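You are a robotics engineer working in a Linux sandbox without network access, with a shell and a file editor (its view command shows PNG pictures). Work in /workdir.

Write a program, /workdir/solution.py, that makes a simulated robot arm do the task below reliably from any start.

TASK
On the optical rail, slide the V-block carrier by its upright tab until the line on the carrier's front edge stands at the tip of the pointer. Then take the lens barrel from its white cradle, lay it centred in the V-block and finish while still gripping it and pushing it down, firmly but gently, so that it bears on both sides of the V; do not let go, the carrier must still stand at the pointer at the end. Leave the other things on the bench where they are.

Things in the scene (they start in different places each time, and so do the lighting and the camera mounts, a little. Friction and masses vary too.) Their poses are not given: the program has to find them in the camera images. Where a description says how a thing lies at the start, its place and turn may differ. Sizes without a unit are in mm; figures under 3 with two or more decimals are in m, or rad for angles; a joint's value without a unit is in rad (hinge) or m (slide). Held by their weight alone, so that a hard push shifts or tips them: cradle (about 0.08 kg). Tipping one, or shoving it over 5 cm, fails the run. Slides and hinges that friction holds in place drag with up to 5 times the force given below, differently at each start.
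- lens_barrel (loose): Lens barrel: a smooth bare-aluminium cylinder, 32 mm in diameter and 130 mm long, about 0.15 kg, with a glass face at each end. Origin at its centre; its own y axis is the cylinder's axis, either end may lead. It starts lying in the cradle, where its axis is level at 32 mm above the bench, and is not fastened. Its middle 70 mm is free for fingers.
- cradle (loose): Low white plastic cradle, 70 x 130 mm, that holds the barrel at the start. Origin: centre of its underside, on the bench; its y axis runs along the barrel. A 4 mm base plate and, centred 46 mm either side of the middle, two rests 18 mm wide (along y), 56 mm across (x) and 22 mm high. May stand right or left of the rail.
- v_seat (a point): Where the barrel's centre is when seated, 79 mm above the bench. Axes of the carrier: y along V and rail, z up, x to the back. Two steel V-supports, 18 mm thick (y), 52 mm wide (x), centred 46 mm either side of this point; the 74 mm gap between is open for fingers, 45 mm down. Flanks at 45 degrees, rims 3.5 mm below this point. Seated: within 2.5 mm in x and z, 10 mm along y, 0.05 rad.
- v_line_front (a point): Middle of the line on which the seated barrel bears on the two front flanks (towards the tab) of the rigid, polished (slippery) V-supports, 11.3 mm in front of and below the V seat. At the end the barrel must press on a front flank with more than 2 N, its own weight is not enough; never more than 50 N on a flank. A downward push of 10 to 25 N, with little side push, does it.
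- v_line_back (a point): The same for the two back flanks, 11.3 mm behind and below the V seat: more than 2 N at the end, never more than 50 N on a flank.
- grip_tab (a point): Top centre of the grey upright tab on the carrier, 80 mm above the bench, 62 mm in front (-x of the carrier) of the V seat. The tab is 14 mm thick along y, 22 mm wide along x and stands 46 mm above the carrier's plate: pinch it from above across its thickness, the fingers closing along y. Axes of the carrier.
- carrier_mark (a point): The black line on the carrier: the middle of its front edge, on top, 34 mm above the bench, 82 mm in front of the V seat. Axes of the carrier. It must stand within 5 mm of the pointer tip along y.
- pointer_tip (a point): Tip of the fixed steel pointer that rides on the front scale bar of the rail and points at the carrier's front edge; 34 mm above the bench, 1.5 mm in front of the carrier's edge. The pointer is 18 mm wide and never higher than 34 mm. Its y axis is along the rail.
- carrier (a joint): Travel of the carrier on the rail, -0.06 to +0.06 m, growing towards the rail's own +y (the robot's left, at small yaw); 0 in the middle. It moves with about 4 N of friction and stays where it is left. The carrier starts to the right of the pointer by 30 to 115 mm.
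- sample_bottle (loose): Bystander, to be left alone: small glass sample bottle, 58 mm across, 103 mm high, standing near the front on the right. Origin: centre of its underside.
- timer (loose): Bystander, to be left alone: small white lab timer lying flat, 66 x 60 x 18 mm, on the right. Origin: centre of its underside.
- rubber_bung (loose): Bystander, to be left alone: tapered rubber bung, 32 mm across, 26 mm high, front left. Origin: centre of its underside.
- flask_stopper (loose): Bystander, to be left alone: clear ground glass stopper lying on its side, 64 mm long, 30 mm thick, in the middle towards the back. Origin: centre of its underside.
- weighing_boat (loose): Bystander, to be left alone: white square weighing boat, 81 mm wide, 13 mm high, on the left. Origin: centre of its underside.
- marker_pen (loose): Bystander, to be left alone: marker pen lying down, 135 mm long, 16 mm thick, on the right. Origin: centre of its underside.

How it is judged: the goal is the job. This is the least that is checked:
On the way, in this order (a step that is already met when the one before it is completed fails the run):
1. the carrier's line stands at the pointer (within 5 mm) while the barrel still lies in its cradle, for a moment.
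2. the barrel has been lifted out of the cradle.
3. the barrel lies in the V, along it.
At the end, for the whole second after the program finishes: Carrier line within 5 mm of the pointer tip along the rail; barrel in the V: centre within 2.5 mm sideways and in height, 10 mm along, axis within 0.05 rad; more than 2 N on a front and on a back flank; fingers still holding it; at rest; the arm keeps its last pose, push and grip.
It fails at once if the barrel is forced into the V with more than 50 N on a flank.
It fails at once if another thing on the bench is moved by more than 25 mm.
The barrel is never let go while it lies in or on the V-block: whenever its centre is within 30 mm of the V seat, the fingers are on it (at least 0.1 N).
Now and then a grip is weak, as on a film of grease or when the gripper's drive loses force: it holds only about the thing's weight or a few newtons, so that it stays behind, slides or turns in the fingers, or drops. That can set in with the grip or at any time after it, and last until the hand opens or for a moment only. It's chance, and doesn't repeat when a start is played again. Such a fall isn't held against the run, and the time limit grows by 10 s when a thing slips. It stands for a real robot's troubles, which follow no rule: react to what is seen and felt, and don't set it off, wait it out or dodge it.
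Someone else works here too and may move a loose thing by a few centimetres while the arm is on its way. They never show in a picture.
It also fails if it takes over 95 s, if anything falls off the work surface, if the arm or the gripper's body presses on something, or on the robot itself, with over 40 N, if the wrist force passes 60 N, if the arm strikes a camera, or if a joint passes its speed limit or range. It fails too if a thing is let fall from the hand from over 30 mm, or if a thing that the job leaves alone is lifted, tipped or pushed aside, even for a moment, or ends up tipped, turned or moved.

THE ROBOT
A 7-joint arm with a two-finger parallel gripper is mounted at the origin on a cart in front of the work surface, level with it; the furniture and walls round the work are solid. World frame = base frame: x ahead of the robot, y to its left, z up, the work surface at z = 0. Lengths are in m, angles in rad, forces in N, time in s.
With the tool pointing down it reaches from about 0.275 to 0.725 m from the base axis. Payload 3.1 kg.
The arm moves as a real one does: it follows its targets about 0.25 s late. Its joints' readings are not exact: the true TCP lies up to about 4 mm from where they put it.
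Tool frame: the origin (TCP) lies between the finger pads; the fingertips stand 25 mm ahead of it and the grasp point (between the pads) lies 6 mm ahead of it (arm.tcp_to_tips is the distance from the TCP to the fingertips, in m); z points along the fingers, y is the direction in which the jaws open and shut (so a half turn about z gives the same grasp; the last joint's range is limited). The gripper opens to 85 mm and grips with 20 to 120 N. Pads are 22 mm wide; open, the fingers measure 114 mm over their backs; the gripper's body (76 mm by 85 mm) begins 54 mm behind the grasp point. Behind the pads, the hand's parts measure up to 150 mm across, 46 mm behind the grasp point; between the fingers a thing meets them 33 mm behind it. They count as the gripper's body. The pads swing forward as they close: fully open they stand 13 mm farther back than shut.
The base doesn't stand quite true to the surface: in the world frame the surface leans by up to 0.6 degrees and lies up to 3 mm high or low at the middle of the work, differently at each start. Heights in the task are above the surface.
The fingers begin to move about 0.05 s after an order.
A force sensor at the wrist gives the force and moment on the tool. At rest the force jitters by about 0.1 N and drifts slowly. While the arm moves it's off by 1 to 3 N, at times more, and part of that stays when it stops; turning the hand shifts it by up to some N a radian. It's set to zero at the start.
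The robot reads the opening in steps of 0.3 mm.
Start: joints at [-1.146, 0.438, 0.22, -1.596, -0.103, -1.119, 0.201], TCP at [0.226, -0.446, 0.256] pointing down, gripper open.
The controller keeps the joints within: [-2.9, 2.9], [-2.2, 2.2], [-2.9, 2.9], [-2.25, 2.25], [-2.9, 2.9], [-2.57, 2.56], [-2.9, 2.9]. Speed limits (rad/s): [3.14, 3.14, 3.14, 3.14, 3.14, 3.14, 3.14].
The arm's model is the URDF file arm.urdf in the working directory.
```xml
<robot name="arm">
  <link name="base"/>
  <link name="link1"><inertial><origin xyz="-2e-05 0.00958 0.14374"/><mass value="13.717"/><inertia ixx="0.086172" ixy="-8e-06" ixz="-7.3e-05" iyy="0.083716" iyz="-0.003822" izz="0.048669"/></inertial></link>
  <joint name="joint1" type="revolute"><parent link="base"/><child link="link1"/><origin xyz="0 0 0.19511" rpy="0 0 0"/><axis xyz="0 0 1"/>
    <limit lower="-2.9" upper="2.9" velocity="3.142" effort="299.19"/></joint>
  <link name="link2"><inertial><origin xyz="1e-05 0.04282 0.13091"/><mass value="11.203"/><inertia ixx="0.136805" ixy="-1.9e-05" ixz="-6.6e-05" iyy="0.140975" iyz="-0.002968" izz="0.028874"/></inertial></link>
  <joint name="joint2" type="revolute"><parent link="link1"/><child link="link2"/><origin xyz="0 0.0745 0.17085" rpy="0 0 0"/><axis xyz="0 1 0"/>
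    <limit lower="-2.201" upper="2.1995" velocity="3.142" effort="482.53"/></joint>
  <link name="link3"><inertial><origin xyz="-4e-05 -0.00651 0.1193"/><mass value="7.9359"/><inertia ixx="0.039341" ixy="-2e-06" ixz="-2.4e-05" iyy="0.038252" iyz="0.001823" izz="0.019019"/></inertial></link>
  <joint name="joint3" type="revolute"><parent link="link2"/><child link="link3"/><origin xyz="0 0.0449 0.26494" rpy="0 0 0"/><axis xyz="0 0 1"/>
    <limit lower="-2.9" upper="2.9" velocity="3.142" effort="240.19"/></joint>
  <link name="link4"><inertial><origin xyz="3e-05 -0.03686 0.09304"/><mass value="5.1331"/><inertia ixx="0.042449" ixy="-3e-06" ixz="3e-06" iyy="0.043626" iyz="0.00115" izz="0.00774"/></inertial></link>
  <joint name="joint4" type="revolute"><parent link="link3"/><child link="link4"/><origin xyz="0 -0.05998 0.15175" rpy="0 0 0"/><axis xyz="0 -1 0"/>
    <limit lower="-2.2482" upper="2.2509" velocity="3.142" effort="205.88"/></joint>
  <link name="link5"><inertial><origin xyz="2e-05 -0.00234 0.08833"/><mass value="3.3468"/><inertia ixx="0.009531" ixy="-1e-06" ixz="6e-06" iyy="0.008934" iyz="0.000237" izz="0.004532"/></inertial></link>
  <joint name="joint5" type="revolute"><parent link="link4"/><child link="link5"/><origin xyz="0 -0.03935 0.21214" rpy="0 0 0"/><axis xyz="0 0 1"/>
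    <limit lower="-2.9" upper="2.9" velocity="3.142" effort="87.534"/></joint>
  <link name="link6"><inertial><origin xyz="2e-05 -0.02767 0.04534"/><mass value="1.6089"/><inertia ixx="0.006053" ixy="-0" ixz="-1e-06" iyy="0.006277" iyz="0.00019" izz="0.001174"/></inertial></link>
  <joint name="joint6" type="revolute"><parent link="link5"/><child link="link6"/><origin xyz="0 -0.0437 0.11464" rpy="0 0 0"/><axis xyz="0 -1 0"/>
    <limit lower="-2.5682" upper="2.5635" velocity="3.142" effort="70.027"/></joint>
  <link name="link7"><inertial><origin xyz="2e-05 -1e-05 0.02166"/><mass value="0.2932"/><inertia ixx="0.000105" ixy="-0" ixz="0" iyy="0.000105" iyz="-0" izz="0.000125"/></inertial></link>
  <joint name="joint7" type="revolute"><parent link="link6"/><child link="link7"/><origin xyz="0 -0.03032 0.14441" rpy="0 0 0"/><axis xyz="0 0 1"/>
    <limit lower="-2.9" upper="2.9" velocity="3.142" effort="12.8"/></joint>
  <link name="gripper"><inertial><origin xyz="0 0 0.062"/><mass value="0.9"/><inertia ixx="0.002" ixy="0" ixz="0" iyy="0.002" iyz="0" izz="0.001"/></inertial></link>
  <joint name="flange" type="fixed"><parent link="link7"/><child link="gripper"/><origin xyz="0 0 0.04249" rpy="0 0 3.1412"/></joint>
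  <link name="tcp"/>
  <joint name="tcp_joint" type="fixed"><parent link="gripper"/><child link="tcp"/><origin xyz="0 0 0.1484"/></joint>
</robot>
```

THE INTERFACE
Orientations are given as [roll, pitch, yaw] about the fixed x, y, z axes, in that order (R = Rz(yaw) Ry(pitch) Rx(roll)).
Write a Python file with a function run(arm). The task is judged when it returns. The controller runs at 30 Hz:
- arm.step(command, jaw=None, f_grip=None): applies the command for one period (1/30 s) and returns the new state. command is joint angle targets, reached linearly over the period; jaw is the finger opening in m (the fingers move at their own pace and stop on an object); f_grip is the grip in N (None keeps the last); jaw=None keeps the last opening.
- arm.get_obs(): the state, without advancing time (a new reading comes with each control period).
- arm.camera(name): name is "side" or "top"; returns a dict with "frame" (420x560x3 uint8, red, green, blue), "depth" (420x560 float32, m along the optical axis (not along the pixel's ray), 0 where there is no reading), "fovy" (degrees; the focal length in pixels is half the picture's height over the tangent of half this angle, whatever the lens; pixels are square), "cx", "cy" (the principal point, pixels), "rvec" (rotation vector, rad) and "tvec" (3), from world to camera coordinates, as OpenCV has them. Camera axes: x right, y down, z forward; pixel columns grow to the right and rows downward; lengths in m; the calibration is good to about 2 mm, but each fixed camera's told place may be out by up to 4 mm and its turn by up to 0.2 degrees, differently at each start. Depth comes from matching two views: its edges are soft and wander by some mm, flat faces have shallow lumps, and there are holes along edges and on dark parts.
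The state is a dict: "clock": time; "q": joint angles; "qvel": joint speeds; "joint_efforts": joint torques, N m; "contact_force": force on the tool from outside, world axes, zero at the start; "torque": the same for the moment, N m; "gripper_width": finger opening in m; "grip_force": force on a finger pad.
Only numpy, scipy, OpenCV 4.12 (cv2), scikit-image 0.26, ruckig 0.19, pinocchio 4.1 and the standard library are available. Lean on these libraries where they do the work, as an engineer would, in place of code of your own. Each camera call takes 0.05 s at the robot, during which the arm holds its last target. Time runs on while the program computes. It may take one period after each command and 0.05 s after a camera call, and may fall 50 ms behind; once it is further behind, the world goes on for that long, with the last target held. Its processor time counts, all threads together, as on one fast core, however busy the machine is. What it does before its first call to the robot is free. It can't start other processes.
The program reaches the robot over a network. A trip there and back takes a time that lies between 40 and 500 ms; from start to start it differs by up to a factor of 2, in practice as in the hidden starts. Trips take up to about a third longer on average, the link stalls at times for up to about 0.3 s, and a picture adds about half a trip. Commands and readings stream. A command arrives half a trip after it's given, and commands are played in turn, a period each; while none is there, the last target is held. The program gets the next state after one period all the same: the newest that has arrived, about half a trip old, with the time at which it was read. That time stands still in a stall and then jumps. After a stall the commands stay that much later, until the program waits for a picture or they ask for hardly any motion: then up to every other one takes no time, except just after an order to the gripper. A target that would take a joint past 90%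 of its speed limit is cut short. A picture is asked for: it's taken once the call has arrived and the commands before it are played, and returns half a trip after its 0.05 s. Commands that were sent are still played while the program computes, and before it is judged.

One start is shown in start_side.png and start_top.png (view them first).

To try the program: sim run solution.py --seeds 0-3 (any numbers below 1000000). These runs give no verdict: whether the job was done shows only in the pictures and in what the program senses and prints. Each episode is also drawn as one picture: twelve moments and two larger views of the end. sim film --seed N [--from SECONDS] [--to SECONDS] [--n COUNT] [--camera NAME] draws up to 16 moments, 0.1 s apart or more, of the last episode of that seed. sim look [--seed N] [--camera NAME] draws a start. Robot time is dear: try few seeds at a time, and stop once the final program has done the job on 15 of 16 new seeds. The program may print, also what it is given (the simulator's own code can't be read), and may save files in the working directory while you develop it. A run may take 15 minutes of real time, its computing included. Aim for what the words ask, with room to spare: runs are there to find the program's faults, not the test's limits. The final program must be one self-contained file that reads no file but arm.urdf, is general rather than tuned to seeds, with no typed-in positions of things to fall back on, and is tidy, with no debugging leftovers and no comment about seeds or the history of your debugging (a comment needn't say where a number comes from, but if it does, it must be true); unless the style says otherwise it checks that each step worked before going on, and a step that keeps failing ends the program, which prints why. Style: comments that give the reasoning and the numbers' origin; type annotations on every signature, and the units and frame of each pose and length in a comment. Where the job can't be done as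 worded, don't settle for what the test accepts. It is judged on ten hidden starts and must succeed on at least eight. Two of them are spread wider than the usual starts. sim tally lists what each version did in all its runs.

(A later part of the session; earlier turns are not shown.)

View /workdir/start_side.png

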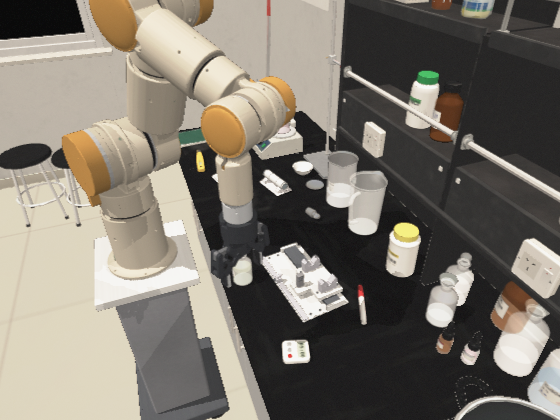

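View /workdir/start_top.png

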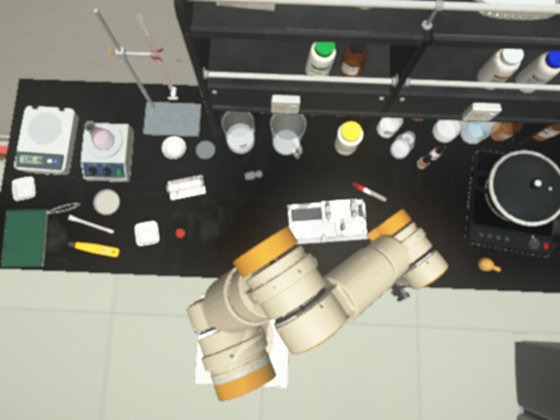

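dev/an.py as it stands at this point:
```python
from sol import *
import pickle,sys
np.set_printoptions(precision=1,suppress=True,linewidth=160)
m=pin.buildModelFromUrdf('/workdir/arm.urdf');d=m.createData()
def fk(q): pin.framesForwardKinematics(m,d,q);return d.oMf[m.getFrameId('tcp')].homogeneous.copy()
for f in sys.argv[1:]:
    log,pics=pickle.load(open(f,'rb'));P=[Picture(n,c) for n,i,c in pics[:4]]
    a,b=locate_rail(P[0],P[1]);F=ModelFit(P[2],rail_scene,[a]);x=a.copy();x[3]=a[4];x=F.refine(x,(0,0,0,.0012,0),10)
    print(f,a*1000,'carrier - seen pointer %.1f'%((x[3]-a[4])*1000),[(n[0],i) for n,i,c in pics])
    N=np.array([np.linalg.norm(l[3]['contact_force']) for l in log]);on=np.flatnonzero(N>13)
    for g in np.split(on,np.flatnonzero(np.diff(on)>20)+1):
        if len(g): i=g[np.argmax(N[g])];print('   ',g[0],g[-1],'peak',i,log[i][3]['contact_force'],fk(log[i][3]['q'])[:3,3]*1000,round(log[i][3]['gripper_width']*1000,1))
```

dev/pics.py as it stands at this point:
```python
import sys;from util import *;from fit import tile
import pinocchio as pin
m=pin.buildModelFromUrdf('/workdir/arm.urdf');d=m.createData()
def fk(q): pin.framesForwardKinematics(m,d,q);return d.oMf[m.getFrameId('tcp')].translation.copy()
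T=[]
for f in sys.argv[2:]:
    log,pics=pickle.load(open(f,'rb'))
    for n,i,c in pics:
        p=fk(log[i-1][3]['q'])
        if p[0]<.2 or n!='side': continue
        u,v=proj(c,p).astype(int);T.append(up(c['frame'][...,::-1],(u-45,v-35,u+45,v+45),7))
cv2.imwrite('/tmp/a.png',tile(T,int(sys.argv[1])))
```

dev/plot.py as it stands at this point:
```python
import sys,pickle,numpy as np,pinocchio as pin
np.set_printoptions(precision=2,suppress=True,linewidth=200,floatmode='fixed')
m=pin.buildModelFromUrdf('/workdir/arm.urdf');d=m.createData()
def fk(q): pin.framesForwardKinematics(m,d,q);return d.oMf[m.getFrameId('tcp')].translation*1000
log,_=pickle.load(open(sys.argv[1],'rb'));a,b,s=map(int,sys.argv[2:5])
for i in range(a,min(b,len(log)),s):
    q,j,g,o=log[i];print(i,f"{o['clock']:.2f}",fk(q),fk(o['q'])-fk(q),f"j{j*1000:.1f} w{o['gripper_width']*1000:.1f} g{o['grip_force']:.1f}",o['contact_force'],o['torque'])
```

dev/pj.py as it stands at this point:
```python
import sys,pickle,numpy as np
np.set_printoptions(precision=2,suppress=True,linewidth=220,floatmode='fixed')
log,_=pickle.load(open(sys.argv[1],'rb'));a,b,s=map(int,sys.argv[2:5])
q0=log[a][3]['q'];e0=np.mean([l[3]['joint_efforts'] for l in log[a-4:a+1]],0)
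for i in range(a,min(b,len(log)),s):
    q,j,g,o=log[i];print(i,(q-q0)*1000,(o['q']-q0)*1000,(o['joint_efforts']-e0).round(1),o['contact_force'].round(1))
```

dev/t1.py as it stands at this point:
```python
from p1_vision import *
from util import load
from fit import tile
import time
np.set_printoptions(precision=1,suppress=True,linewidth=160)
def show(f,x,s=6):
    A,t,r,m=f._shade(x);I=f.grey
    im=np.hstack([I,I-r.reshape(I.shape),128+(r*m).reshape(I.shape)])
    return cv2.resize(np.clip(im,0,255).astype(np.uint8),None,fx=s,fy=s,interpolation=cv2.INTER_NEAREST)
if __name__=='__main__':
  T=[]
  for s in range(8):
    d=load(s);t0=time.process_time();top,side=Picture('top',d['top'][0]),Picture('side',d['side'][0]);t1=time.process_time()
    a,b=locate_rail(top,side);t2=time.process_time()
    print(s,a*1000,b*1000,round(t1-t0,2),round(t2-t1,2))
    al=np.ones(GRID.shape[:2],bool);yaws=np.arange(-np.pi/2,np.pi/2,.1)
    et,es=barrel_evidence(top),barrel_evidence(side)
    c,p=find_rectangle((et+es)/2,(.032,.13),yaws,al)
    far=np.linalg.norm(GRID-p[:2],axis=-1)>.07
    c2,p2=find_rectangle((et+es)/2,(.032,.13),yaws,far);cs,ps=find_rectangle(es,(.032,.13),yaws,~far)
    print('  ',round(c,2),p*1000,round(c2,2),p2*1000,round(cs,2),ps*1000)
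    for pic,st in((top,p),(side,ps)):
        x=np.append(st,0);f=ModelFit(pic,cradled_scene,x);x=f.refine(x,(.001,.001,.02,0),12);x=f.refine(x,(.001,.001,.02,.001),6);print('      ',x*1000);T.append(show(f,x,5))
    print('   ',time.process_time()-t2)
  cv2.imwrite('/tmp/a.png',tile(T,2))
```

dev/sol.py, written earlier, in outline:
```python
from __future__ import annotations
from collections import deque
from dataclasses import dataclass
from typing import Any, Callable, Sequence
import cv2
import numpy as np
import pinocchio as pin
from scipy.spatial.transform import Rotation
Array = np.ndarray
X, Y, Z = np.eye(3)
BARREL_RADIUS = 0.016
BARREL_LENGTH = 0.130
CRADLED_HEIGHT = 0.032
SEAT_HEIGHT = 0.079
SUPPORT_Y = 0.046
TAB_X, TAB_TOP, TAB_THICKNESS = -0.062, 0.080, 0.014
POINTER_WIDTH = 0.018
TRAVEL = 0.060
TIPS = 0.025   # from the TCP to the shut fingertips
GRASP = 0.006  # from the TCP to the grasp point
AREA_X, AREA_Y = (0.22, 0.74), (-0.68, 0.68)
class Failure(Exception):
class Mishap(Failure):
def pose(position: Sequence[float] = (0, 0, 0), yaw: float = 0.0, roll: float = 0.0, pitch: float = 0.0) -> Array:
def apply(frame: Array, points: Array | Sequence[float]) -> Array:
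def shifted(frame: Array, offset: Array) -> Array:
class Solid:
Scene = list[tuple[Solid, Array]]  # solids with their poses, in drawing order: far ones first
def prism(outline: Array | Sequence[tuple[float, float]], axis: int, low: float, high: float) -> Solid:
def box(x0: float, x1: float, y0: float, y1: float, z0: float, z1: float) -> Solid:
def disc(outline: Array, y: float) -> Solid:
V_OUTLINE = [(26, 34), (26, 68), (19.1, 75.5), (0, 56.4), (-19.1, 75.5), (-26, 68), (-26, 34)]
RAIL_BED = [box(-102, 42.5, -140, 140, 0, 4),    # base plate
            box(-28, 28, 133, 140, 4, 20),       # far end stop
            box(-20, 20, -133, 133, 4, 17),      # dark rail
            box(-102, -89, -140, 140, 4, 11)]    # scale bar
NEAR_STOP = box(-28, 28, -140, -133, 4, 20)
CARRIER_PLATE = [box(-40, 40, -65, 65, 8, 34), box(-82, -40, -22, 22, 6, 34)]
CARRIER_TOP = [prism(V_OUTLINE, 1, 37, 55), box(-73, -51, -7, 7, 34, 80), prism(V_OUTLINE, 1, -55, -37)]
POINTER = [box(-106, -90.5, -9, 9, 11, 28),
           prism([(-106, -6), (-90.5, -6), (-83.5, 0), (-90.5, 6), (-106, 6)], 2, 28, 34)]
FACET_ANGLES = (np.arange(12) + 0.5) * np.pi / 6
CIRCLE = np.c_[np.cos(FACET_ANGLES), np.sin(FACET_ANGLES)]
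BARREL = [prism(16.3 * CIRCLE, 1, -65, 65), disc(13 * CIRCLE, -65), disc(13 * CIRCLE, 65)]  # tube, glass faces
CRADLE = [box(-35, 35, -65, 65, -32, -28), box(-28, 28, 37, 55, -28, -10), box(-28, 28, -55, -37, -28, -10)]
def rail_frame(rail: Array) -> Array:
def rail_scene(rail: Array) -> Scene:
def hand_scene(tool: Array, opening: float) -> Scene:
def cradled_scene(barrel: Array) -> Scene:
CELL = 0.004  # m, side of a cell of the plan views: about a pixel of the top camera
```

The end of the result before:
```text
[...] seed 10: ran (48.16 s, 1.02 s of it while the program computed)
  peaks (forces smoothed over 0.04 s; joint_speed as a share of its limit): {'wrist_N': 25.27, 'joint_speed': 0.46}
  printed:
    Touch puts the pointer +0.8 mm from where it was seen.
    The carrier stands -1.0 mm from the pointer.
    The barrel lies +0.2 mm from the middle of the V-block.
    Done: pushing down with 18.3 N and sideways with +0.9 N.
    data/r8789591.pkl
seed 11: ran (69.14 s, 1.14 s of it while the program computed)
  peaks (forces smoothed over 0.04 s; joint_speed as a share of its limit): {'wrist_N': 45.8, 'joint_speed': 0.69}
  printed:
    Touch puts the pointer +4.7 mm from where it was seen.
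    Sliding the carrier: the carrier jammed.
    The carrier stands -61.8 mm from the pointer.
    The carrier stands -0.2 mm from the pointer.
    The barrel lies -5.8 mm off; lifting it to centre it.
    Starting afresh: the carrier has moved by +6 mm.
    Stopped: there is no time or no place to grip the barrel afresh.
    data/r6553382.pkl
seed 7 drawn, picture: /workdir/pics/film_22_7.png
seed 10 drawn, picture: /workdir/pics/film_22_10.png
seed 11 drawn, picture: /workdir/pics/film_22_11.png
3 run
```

```bash
cd /workdir/dev; OMP_NUM_THREADS=1 python an.py ../data/r6553382.pkl ../data/r8436256.pkl ../data/r8789591.pkl;  python pics.py 4 ../data/r6553382.pkl; cd ..; python dev/plot.py data/r6553382.pkl 500 640 3
```

View /tmp/a.png

View /workdir/pics/film_22_11.png

```text
../data/r6553382.pkl [ 545.3  143.9 -193.3  -61.6   -5.3] carrier - seen pointer -10.6 [('t', 31), ('s', 31), ('t', 689), ('s', 689), ('t', 1198), ('s', 1198), ('s', 1299), ('s', 1520), ('s', 1776), ('s', 1945)]
    548 574 peak 559 [-10.6  35.8  28.1] [476.5 100.8  87.4] 14.1
    961 995 peak 992 [ -4.3 -11.1   7.3] [483.5 139.6  87.1] 12.8
    1077 1079 peak 1079 [-6.1 -0.5 25. ] [487.8 162.2  87. ] 12.8
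    1754 1791 peak 1779 [ 1.4  3.4 19.3] [552.8 149.3  84.5] 30.6
    1925 1944 peak 1943 [-2.7  3.4 18.2] [554.  155.2  84.5] 30.6
../data/r8436256.pkl [ 561.5  239.9 -111.2  -36.5   15.7] carrier - seen pointer 1.2 [('t', 31), ('s', 31), ('t', 805), ('s', 805), ('s', 911), ('s', 1133), ('s', 1378)]
    579 583 peak 579 [-5.3 -6.4 12.9] [492.4 209.9  87. ] 14.1
    1286 1395 peak 1351 [-10.9   1.6  26.3] [558.1 254.9  87.9] 30.9
../data/r8789591.pkl [ 570.3 -271.  -144.4  -36.    46.1] carrier - seen pointer -0.0 [('t', 33), ('s', 33), ('t', 754), ('s', 754), ('s', 872), ('s', 1097), ('s', 1326)]
    509 662 peak 540 [ -1.1 -14.4  23.5] [ 502.2 -298.4   86.9] 13.8
    1272 1272 peak 1272 [ 9.4 -3.1  8.6] [ 576.5 -228.5   85.6] 30.9
    1303 1343 peak 1342 [ 4.5  1.2 16.9] [ 578. -229.   84.] 30.9
500 17.52 [474.93  94.43  87.00] [ 0.07 -0.06  0.20] j48.2 w50.0 g0.0 [ 1.58  0.34 -0.02] [-0.02  0.02  0.00]
503 17.62 [474.93  94.43  87.00] [ 0.05 -0.05  0.12] j46.4 w49.2 g0.0 [ 1.89  0.53 -0.21] [-0.01  0.01 -0.00]
506 17.72 [474.93  94.43  87.00] [ 0.04 -0.12  0.08] j44.6 w47.3 g0.0 [ 1.72  0.34 -0.12] [-0.00  0.02 -0.01]
509 17.82 [474.93  94.43  87.00] [ 0.03 -0.07  0.05] j42.8 w45.5 g0.0 [1.84 0.35 0.13] [0.01 0.03 0.01]
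512 17.93 [474.93  94.43  87.00] [ 0.01 -0.09  0.03] j41.0 w43.6 g0.0 [1.58 0.49 0.12] [-0.00  0.02  0.01]
515 18.02 [474.93  94.43  87.00] [ 0.01 -0.10  0.02] j39.2 w42.0 g0.0 [ 1.82  0.32 -0.08] [ 0.00  0.01 -0.01]
518 18.12 [474.93  94.43  87.00] [-0.00 -0.08  0.02] j37.4 w40.2 g0.0 [1.62 0.30 0.10] [ 0.00  0.02 -0.00]
521 18.22 [474.93  94.43  87.00] [-0.00 -0.10  0.01] j35.6 w38.3 g0.0 [1.48 0.48 0.07] [-0.00  0.02 -0.00]
524 18.32 [474.93  94.43  87.00] [-0.01 -0.09  0.01] j33.8 w36.4 g0.0 [ 1.74  0.31 -0.05] [ 0.02  0.02 -0.00]
527 18.43 [474.93  94.43  87.00] [-0.01 -0.09  0.01] j32.0 w34.6 g0.0 [ 1.72  0.46 -0.04] [ 0.01  0.01 -0.00]
530 18.52 [474.93  94.43  87.00] [-0.00 -0.10  0.01] j30.2 w33.0 g0.0 [ 1.88  0.19 -0.04] [-0.01  0.03 -0.00]
533 18.54 [474.93  94.43  87.00] [-0.01 -0.10  0.01] j29.0 w32.7 g0.0 [1.76 0.25 0.42] [ 0.01  0.01 -0.00]
536 18.73 [474.93  94.43  87.00] [-0.00 -0.08  0.01] j29.0 w30.3 g0.0 [1.84 0.38 0.09] [0.02 0.03 0.01]
539 18.82 [474.93  94.43  87.00] [0.06 0.12 0.03] j27.2 w29.8 g0.7 [1.25 2.00 0.68] [0.32 0.12 0.02]
542 18.92 [474.93  94.43  87.00] [0.13 0.41 0.05] j23.2 w29.0 g1.9 [0.84 4.47 2.50] [0.87 0.21 0.05]
545 19.02 [474.93  94.43  87.00] [0.19 0.63 0.08] j19.2 w28.5 g2.2 [-0.02  5.71  2.44] [1.05 0.40 0.05]
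548 19.11 [474.93  94.43  87.00] [0.42 1.47 0.12] j15.2 w26.3 g5.8 [-3.01 12.28  9.57] [2.64 0.78 0.10]
551 19.22 [474.93  94.43  87.00] [0.75 2.69 0.28] j13.8 w22.3 g8.4 [-4.50 19.21 11.15] [3.92 1.29 0.14]
554 19.32 [474.93  94.43  87.00] [1.14 4.50 0.38] j13.8 w18.4 g12.4 [-8.24 28.06 19.46] [5.75 2.00 0.17]
557 19.42 [474.79  94.50  87.17] [1.65 6.15 0.27] j13.8 w14.4 g15.8 [-10.02  35.74  25.93] [7.30 2.39 0.20]
560 19.52 [476.46 100.79  87.42] [0.00 0.01 0.01] j13.8 w14.1 g16.2 [-10.28  35.26  27.53] [7.37 2.39 0.20]
563 19.62 [476.46 100.79  87.42] [-0.00  0.02  0.00] j13.8 w14.1 g16.1 [-10.09  35.05  27.72] [7.34 2.34 0.20]
566 19.73 [476.46 100.79  87.42] [0.00 0.01 0.01] j13.8 w14.1 g16.0 [-9.92 34.82 27.42] [7.31 2.31 0.19]
569 19.82 [476.46 100.79  87.42] [-0.00  0.02  0.00] j50.0 w14.1 g16.1 [-10.19  34.85  27.33] [7.32 2.35 0.21]
572 19.92 [476.46 100.79  87.42] [-0.04  0.18  0.02] j50.0 w14.1 g12.7 [-6.43 27.49 21.82] [5.76 1.61 0.16]
575 20.02 [476.46 100.79  87.42] [ 0.01 -1.20 -0.49] j50.0 w17.6 g1.4 [1.40 3.43 2.89] [ 0.62 -0.03  0.01]
578 20.12 [476.46 100.79  87.42] [-1.46 -4.14 -1.39] j50.0 w31.1 g0.0 [ 1.57 -0.29 -0.35] [-0.06  0.05  0.00]
581 20.22 [476.46 100.79  87.42] [-0.62 -3.22 -0.92] j50.0 w46.0 g0.0 [1.82 0.39 0.32] [-0.02  0.01 -0.00]
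584 20.32 [476.46 100.79  87.87] [ 0.05 -1.72 -0.86] j50.0 w50.0 g0.0 [1.43 0.69 0.33] [0.02 0.02 0.01]
587 20.42 [476.46 100.79  93.36] [ 0.02 -1.16 -6.20] j50.0 w50.0 g0.0 [ 1.64  0.12 -0.16] [ 0.00  0.01 -0.00]
590 20.52 [476.46 100.79 107.66] [  0.04  -0.55 -20.38] j50.0 w50.0 g0.0 [1.50 0.25 0.23] [0.01 0.02 0.01]
593 20.62 [476.46 100.79 130.50] [  0.04  -0.27 -43.14] j50.0 w50.0 g0.0 [1.61 0.00 0.29] [0.00 0.01 0.02]
596 20.73 [476.46 100.79 158.78] [ -0.51  -0.58 -71.21] j50.0 w50.0 g0.0 [ 1.36  0.54 -0.24] [0.00 0.02 0.01]
599 20.82 [476.46 100.79 187.89] [ -2.62  -0.92 -98.35] j50.0 w50.0 g0.0 [ 0.88  0.31 -1.67] [-0.00  0.05  0.01]
602 20.92 [476.46 100.79 212.99] [  -2.23   -0.91 -111.59] j50.0 w50.0 g0.0 [ 0.92  0.43 -1.11] [ 0.00  0.02 -0.01]
605 21.02 [476.46 100.79 230.33] [  -1.01   -0.90 -108.06] j50.0 w50.0 g0.0 [ 1.35 -0.04 -0.33] [0.01 0.02 0.01]
608 21.12 [476.46 100.79 238.56] [ -0.37  -1.00 -94.33] j50.0 w50.0 g0.0 [ 2.13  0.45 -0.25] [-0.00  0.02  0.01]
611 21.21 [476.46 100.79 240.00] [  0.43  -0.89 -71.69] j50.0 w50.0 g0.0 [2.59 1.09 1.21] [ 0.02  0.02 -0.01]
614 21.32 [476.59 100.18 240.01] [  1.03   0.09 -42.79] j50.0 w50.0 g0.0 [ 2.60 -0.02  0.34] [0.02 0.02 0.02]
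617 21.42 [477.47  96.16 240.07] [  0.27   4.38 -25.00] j50.0 w50.0 g0.0 [2.15 1.03 1.55] [-0.00  0.01 -0.00]
620 21.52 [479.49  86.14 240.23] [ -2.07  14.58 -12.51] j50.0 w50.0 g0.0 [ 1.62 -0.34  0.67] [-0.01  0.01 -0.01]
623 21.62 [482.57  68.28 240.50] [-5.86 32.55 -6.63] j50.0 w50.0 g0.0 [1.37 0.44 0.18] [-0.00  0.03  0.00]
626 21.72 [485.93  41.41 240.91] [-9.81 59.40 -4.38] j50.0 w50.0 g0.0 [ 1.26  0.53 -0.01] [0.02 0.03 0.01]
629 21.82 [488.07   5.07 241.47] [-11.16  92.04  -3.37] j50.0 w50.0 g0.0 [-0.04  1.11  0.50] [ 0.07  0.03 -0.00]
632 21.92 [486.94 -40.43 242.16] [ -7.73 126.68  -3.05] j50.0 w50.0 g0.0 [2.02 2.99 0.51] [ 0.07  0.02 -0.01]
635 22.02 [480.12 -93.91 242.98] [  2.23 162.19  -3.17] j50.0 w50.0 g0.0 [ 0.53  2.01 -0.30] [0.06 0.01 0.00]
638 22.11 [ 465.31 -153.26  243.92] [ 20.00 198.84  -3.61] j50.0 w50.0 g0.0 [-0.80  0.84  0.44] [0.09 0.01 0.00]
```

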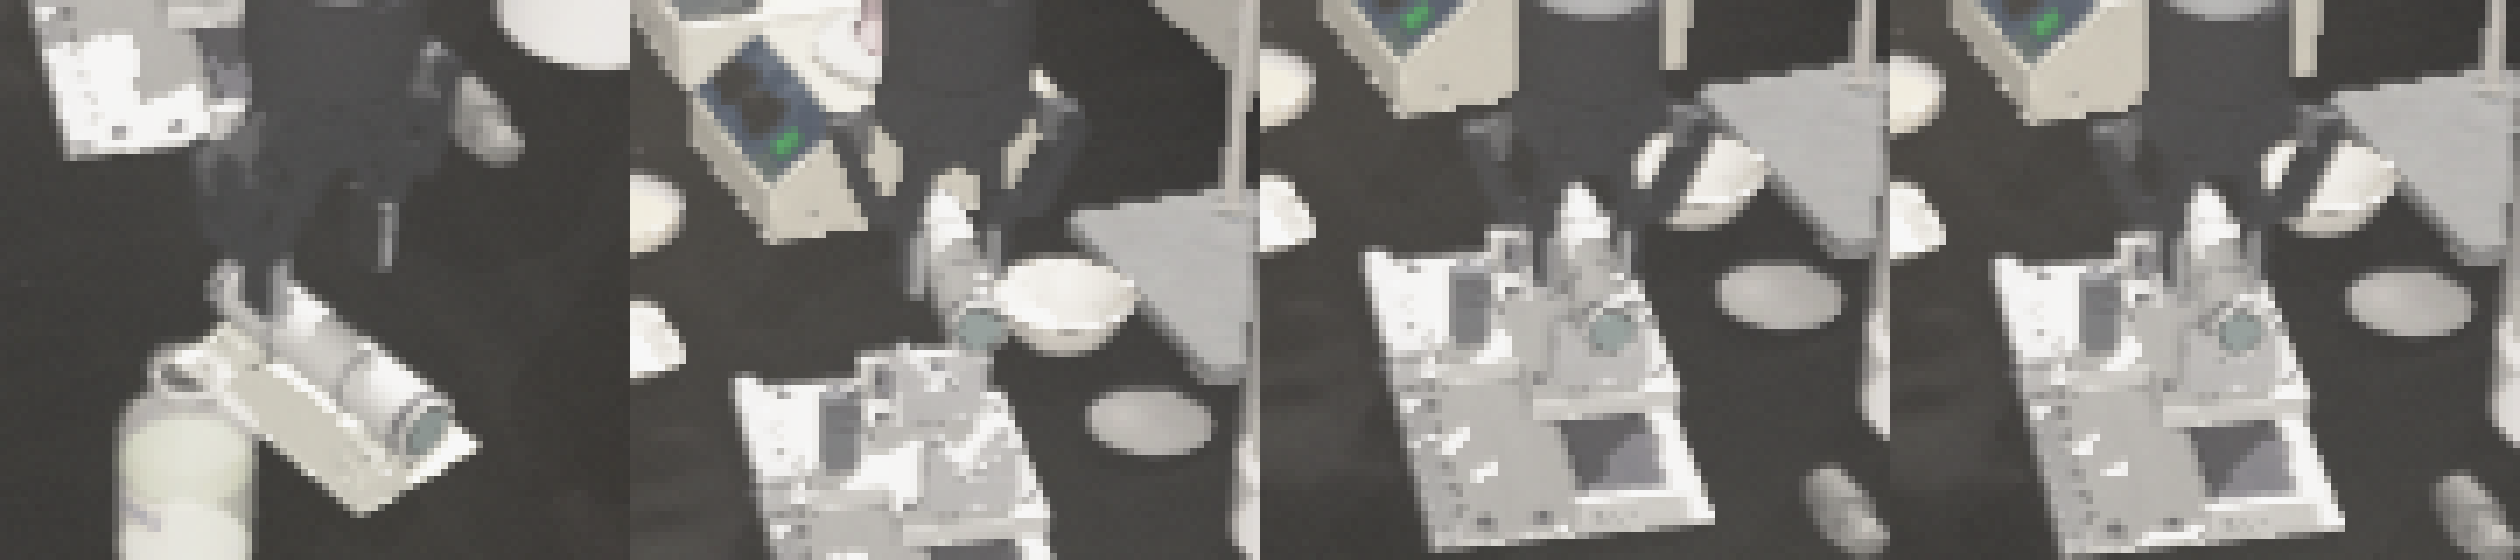

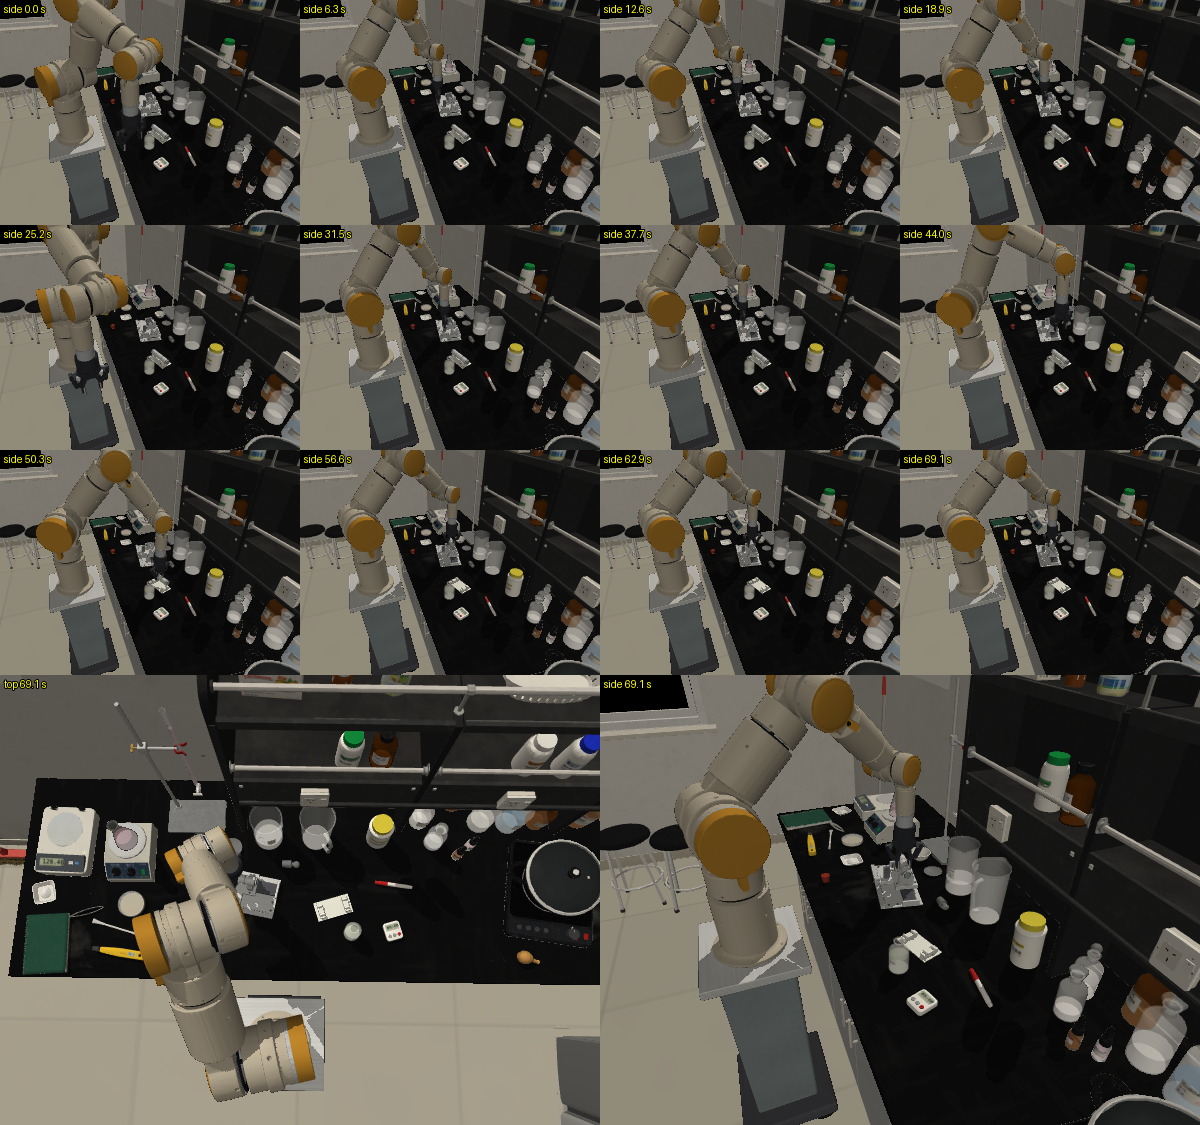

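```bash
cd /workdir; python dev/plot.py data/r6553382.pkl 1195 1330 5; python dev/pj.py data/r6553382.pkl 1195 1300 10; cd dev; cat > t5.py <<'E'
from t1 import show,tile
import pickle,sys
from sol import *
np.set_printoptions(precision=1,suppress=True,linewidth=160)
m=pin.buildModelFromUrdf('/workdir/arm.urdf');d=m.createData()
def fk(q): pin.framesForwardKinematics(m,d,q);return d.oMf[m.getFrameId('tcp')].homogeneous.copy()
T=[]
for f in sys.argv[1:]:
    log,pics=pickle.load(open(f,'rb'));P=[(Picture(n,c),fk(log[i-1][3]['q']),n) for n,i,c in pics]
    a,b=locate_rail(P[0][0],P[1][0]);k=max(i for i,p in enumerate(P) if p[2]=='top' and p[1][0,3]<.2);last=max(i for i,p in enumerate(P) if p[2]=='side');print(f,a*1000,b*1000)
    for c in (255,150,110,80):
        o=[]
        for pic,r,s0 in((P[0][0],a,a[3]),(P[1][0],b,b[3]),(P[k][0],a,a[4]),(P[k+1][0],b,a[4]),(P[last][0],b,a[4])):
            x=r.copy();x[3]=s0;F=ModelFit(pic,rail_scene,[x],hand_scene(P[last][1],.031) if pic is P[last][0] else (),c);x=F.refine(F.scan(x,3,s0+np.arange(-.012,.0121,.003)),(0,0,0,.0012,0),8);o.append(x[3]*1000)
            if f==sys.argv[1] and c in(255,110):T.append(show(F,x,4))
        print('   ',c,np.array(o))
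cv2.imwrite('/tmp/a.png',tile([T[i] for i in (0,5,1,6,2,7,3,8,4,9)],2))
E
OMP_NUM_THREADS=1 python t5.py ../data/r{6553382,7560168,6959884,1705722,6164408,1682379,8436256,2201674,1798462,8789591}.pkl
```

View /tmp/a.png

```text
1195 41.13 [ -66.65 -492.69  254.39] [26.83 -6.10  1.09] j50.0 w50.0 g0.0 [-1.56  0.98  0.14] [ 0.00  0.07 -0.01]
1200 42.10 [ -65.67 -492.83  254.36] [-0.53 -0.04  0.03] j52.0 w50.0 g0.0 [-1.37  0.55  0.18] [-0.01  0.02 -0.01]
1205 42.26 [ -50.52 -494.74  254.03] [-15.72   1.89   0.34] j52.0 w51.9 g0.0 [-1.44  0.44  0.03] [-0.01  0.02 -0.01]
1210 42.43 [  -7.21 -497.61  253.10] [-57.80   4.78   1.22] j52.0 w51.9 g0.0 [-2.09  0.98 -0.09] [ 0.01  0.12 -0.01]
1215 42.60 [  66.80 -493.76  251.50] [-110.36   -1.20    2.71] j52.0 w51.9 g0.0 [-2.23 -1.14  0.29] [-0.00  0.10 -0.03]
1220 42.76 [ 163.12 -471.64  249.36] [-162.39  -24.91    4.60] j52.0 w51.9 g0.0 [-3.91  0.50  0.03] [-0.03  0.11 -0.00]
1225 42.92 [ 264.48 -424.24  246.95] [-189.85  -67.00    6.60] j52.0 w51.9 g0.0 [-1.41 -2.39  0.40] [-0.07  0.07 -0.00]
1230 43.10 [ 351.83 -356.37  244.57] [-178.05 -110.44    8.01] j52.0 w51.9 g0.0 [ 1.13 -0.90 -1.22] [-0.09  0.01 -0.01]
1235 43.27 [ 413.46 -283.83  242.52] [-142.26 -134.84    7.52] j52.0 w51.9 g0.0 [1.52 0.53 1.81] [-0.06 -0.04 -0.01]
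1240 43.42 [ 448.85 -224.86  241.05] [ -98.47 -131.12    6.80] j52.0 w51.9 g0.0 [ 1.73  2.67 -2.26] [-0.03 -0.08 -0.01]
1245 43.60 [ 464.67 -190.75  240.24] [-52.91 -93.11   5.66] j52.0 w51.9 g0.0 [0.74 2.11 0.08] [ 0.04 -0.08 -0.00]
1250 43.76 [ 468.83 -180.52  240.01] [-24.92 -50.57   4.63] j52.0 w51.9 g0.0 [1.45 3.19 0.60] [ 0.07 -0.05 -0.02]
1255 43.93 [ 468.94 -180.23  238.88] [ -8.59 -16.52   4.96] j52.0 w51.9 g0.0 [ 0.59  3.74 -0.19] [ 0.05 -0.04 -0.02]
1260 44.08 [ 468.94 -180.24  223.75] [-3.41 -5.52 19.63] j52.0 w51.9 g0.0 [0.90 4.01 0.26] [ 0.01  0.01 -0.03]
1265 44.27 [ 468.94 -180.24  188.46] [-0.73 -2.24 47.86] j52.0 w51.9 g0.0 [0.81 4.30 1.04] [ 0.00  0.01 -0.02]
1270 44.42 [ 468.94 -180.24  143.29] [ 0.15 -1.24 73.85] j52.0 w51.9 g0.0 [0.07 3.48 1.57] [-0.00  0.02 -0.04]
1275 44.60 [ 468.94 -180.24  104.85] [ 0.57 -1.32 75.85] j52.0 w51.9 g0.0 [-0.04  4.39  2.50] [-0.02  0.02 -0.03]
1280 44.69 [ 468.94 -180.24   85.52] [ 0.40 -1.40 72.34] j52.0 w51.9 g0.0 [-0.10  3.74  0.07] [-0.01  0.01 -0.04]
1285 44.92 [ 468.94 -180.24   83.00] [-1.50 -0.42 25.85] j52.0 w51.9 g0.0 [ 0.86  3.31 -1.83] [-0.00  0.02 -0.03]
1290 45.10 [ 468.94 -180.24   83.00] [ 0.26 -0.71 12.01] j52.0 w51.9 g0.0 [1.37 3.89 0.60] [-0.02 -0.01 -0.03]
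1295 45.26 [ 468.94 -180.24   83.00] [-0.17 -0.37  3.91] j52.0 w51.9 g0.0 [ 0.46  3.49 -0.41] [ 0.01  0.02 -0.03]
1300 45.69 [ 468.94 -180.24   83.00] [0.30 0.18 0.34] j52.0 w51.9 g0.0 [0.74 3.56 0.16] [ 0.00  0.02 -0.02]
1305 45.86 [ 468.94 -180.24   83.00] [0.21 0.21 0.13] j52.0 w51.9 g0.0 [0.71 3.95 0.17] [ 0.01 -0.00 -0.02]
1310 46.02 [ 468.94 -180.24   80.50] [-0.02 -0.06  2.57] j52.0 w51.9 g0.0 [0.66 3.60 0.07] [-0.01  0.02 -0.03]
1315 46.18 [ 468.94 -180.24   76.33] [ 0.06 -0.01  6.45] j52.0 w51.9 g0.0 [1.09 3.76 0.09] [ 0.00  0.01 -0.03]
1320 46.34 [ 468.94 -180.24   72.17] [ 0.08 -0.06  8.66] j52.0 w51.9 g0.0 [0.45 3.53 0.53] [-0.01  0.02 -0.03]
1325 46.52 [ 468.94 -180.24   68.00] [-0.02  0.06  9.04] j52.0 w51.9 g0.0 [0.91 3.88 0.21] [-0.00  0.01 -0.05]
1195 [-54.24  -1.66  -0.29  -6.38   0.78  -0.84 -15.19] [0.00 0.00 0.00 0.00 0.00 0.00 0.00] [-0.00  0.30  0.00  0.10 -0.00  0.00 -0.00] [-1.60  1.00  0.10]
1205 [-21.51  -1.12  -0.29  -6.71   0.56   0.15 -69.85] [-54.11  -1.70   0.44  -6.36   0.83  -0.83 -15.88] [-5.20  1.90 -9.60  0.10 -0.40 -0.00 -0.00] [-1.40  0.40  0.00]
1215 [ 214.84    2.79   -0.29   -9.04   -0.99    7.30 -464.51] [  -6.81   -1.50   -0.91   -6.84    0.66   -0.87 -109.93] [44.20 11.90 -8.00 -0.20 -0.90  2.10 -0.30] [-2.20 -1.10  0.30]
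1225 [  637.99     9.79    -0.29   -13.23    -3.76    20.11 -1171.09] [ 231.40   -1.37   -0.75   -8.84    0.61    1.95 -510.20] [48.90 44.20 -8.00 -0.80 -3.00  6.30 -0.60] [-1.40 -2.40  0.40]
1235 [ 1049.88    16.61    -0.29   -17.30    -6.46    32.58 -1858.87] [  653.32     3.30    -0.13   -12.72     0.74    14.94 -1208.63] [33.10 51.20 -8.00 -1.20 -6.50  6.20 -0.60] [1.50 0.50 1.80]
1245 [ 1262.00    20.12    -0.29   -19.40    -7.85    39.00 -2213.06] [ 1044.81     9.27     0.31   -16.87    -0.53    26.52 -1853.53] [12.80 52.70 -8.00 -0.60 -7.60  6.20 -0.20] [0.70 2.10 0.10]
1255 [ 1284.59    21.73    -0.29   -21.44    -8.46    42.69 -2250.41] [ 1244.71    12.22     0.17   -19.19    -1.74    32.26 -2183.94] [ 7.90 53.60 -8.00 -0.10 -7.60  6.40  0.00] [ 0.60  3.70 -0.20]
1265 [ 1284.66    84.50    -0.29   -94.68   -33.31   176.03 -2229.48] [ 1279.21    23.29    -0.34   -27.66    -8.59    52.82 -2243.32] [20.20 64.40 -8.30 -5.60 -7.60  7.40  0.00] [0.80 4.30 1.00]
1275 [ 1284.27   215.63    -0.29  -180.41   -98.27   385.96 -2175.65] [ 1282.83    96.63    -0.24  -102.16   -38.88   195.96 -2226.48] [21.20 63.80 -8.80 -4.20 -7.80  7.20  1.20] [-0.00  4.40  2.50]
1285 [ 1283.76   254.69    -0.29  -195.83  -121.92   437.91 -2156.06] [ 1282.66   209.87     0.07  -174.26   -92.89   368.48 -2182.50] [19.70 20.60 -9.50 -0.60 -6.80  5.80  1.20] [ 0.90  3.30 -1.80]
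1295 [ 1283.76   254.69    -0.29  -195.83  -121.92   437.91 -2156.06] [ 1282.78   247.78     0.06  -192.66  -117.31   427.67 -2160.52] [ 24.00  35.20 -11.30  -4.60  -6.80   6.30   1.20] [ 0.50  3.50 -0.40]
../data/r6553382.pkl [ 545.3  143.9 -193.3  -61.6   -5.3] [ 551.8  146.7 -190.7  -62.4   -5.3]
    255 [-61.6 -62.8  -0.8  -7.7   8.3]
    150 [-60.6 -63.2   0.9   0.5   7.4]
    110 [-55.6 -57.2   3.4   4.1   8.1]
    80 [-55.5 -56.4   5.    4.2   8.5]
../data/r7560168.pkl [ 598.4 -216.  -166.8  -41.3   27. ] [ 595.8 -211.1 -167.2  -43.1   27. ]
    255 [-41.3 -43.2  30.1  27.2  39. ]
    150 [-38.3 -43.2  32.5  27.2  39.1]
    110 [-36.6 -41.5  33.5  28.7  39. ]
    80 [-36.7 -39.3  33.5  31.8  35.7]
../data/r6959884.pkl [571.  127.6  32.7 -40.   20.1] [570.5 123.8  30.9 -41.2  20.1]
    255 [-40.  -41.1  20.1  20.1  20.2]
    150 [-37.9 -40.9  22.4  20.2  22.1]
    110 [-37.4 -39.5  22.4  20.5  22.7]
    80 [-36.9 -38.2  23.2  22.8  22.8]
../data/r1705722.pkl [ 522.8 -220.9 -171.3  -31.2   50. ] [ 527.1 -219.9 -166.7  -32.8   50. ]
    255 [-31.3 -32.9  49.   47.3  48.1]
    150 [-34.  -32.3  50.1  48.8  49.9]
    110 [-34.2 -30.4  50.3  49.8  51. ]
    80 [-35.9 -29.7  49.5  49.8  51.3]
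../data/r6164408.pkl [522.2 192.5 -89.3 -44.3  37.2] [522.3 198.8 -88.7 -45.3  37.2]
    255 [-44.2 -45.3  36.8  36.6  37.1]
    150 [-43.5 -45.2  37.4  37.2  38.4]
    110 [-44.2 -44.9  37.2  38.   40.2]
    80 [-44.3 -42.9  37.4  40.   45.4]
../data/r1682379.pkl [ 532.9 -214.5  -49.5  -53.8    2.4] [ 534.9 -206.9  -52.5  -54.5    2.4]
    255 [-53.7 -54.7   2.7   2.    2.4]
    150 [-53.7 -54.5   2.8   2.4   2.9]
    110 [-52.3 -52.3   2.8   5.5   6.2]
    80 [-51.2 -51.    4.    5.9   8.5]
../data/r8436256.pkl [ 561.5  239.9 -111.2  -36.5   15.7] [ 556.1  245.5 -109.3  -38.3   15.7]
    255 [-36.5 -38.3  16.9  15.4  14.6]
    150 [-34.4 -38.   18.6  15.8  14.8]
    110 [-34.4 -36.6  18.4  16.2  15.6]
    80 [-34.1 -35.2  19.8  18.6  15.9]
../data/r2201674.pkl [ 534.5 -145.9  115.1  -43.    13.8] [ 535.7 -152.   114.9  -43.2   13.8]
    255 [-43.  -43.3  12.8  11.5  11.2]
    150 [-44.  -42.9  12.9  13.   13.1]
    110 [-44.3 -41.6  13.1  13.8  16.4]
    80 [-43.8 -38.8  13.   16.4  17. ]
../data/r1798462.pkl [503.6 314.6 105.9 -37.6  26.3] [491.5 315.8 112.8 -40.   26.3]
    255 [-37.6 -40.   27.5  25.4  26.3]
    150 [-36.8 -40.   28.   26.5  28.3]
    110 [-36.5 -40.   27.9  26.5  28.5]
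    80 [-35.6 -37.5  27.4  29.4  32.3]
../data/r8789591.pkl [ 570.3 -271.  -144.4  -36.    46.1] [ 569.4 -266.8 -141.1  -38.2   46.1]
    255 [-36.  -38.4  46.   44.8  45.2]
    150 [-39.  -38.2  43.7  45.3  48.2]
    110 [-39.  -35.4  44.   45.5  49.3]
    80 [-40.4 -35.2  45.   46.   49.4]
```

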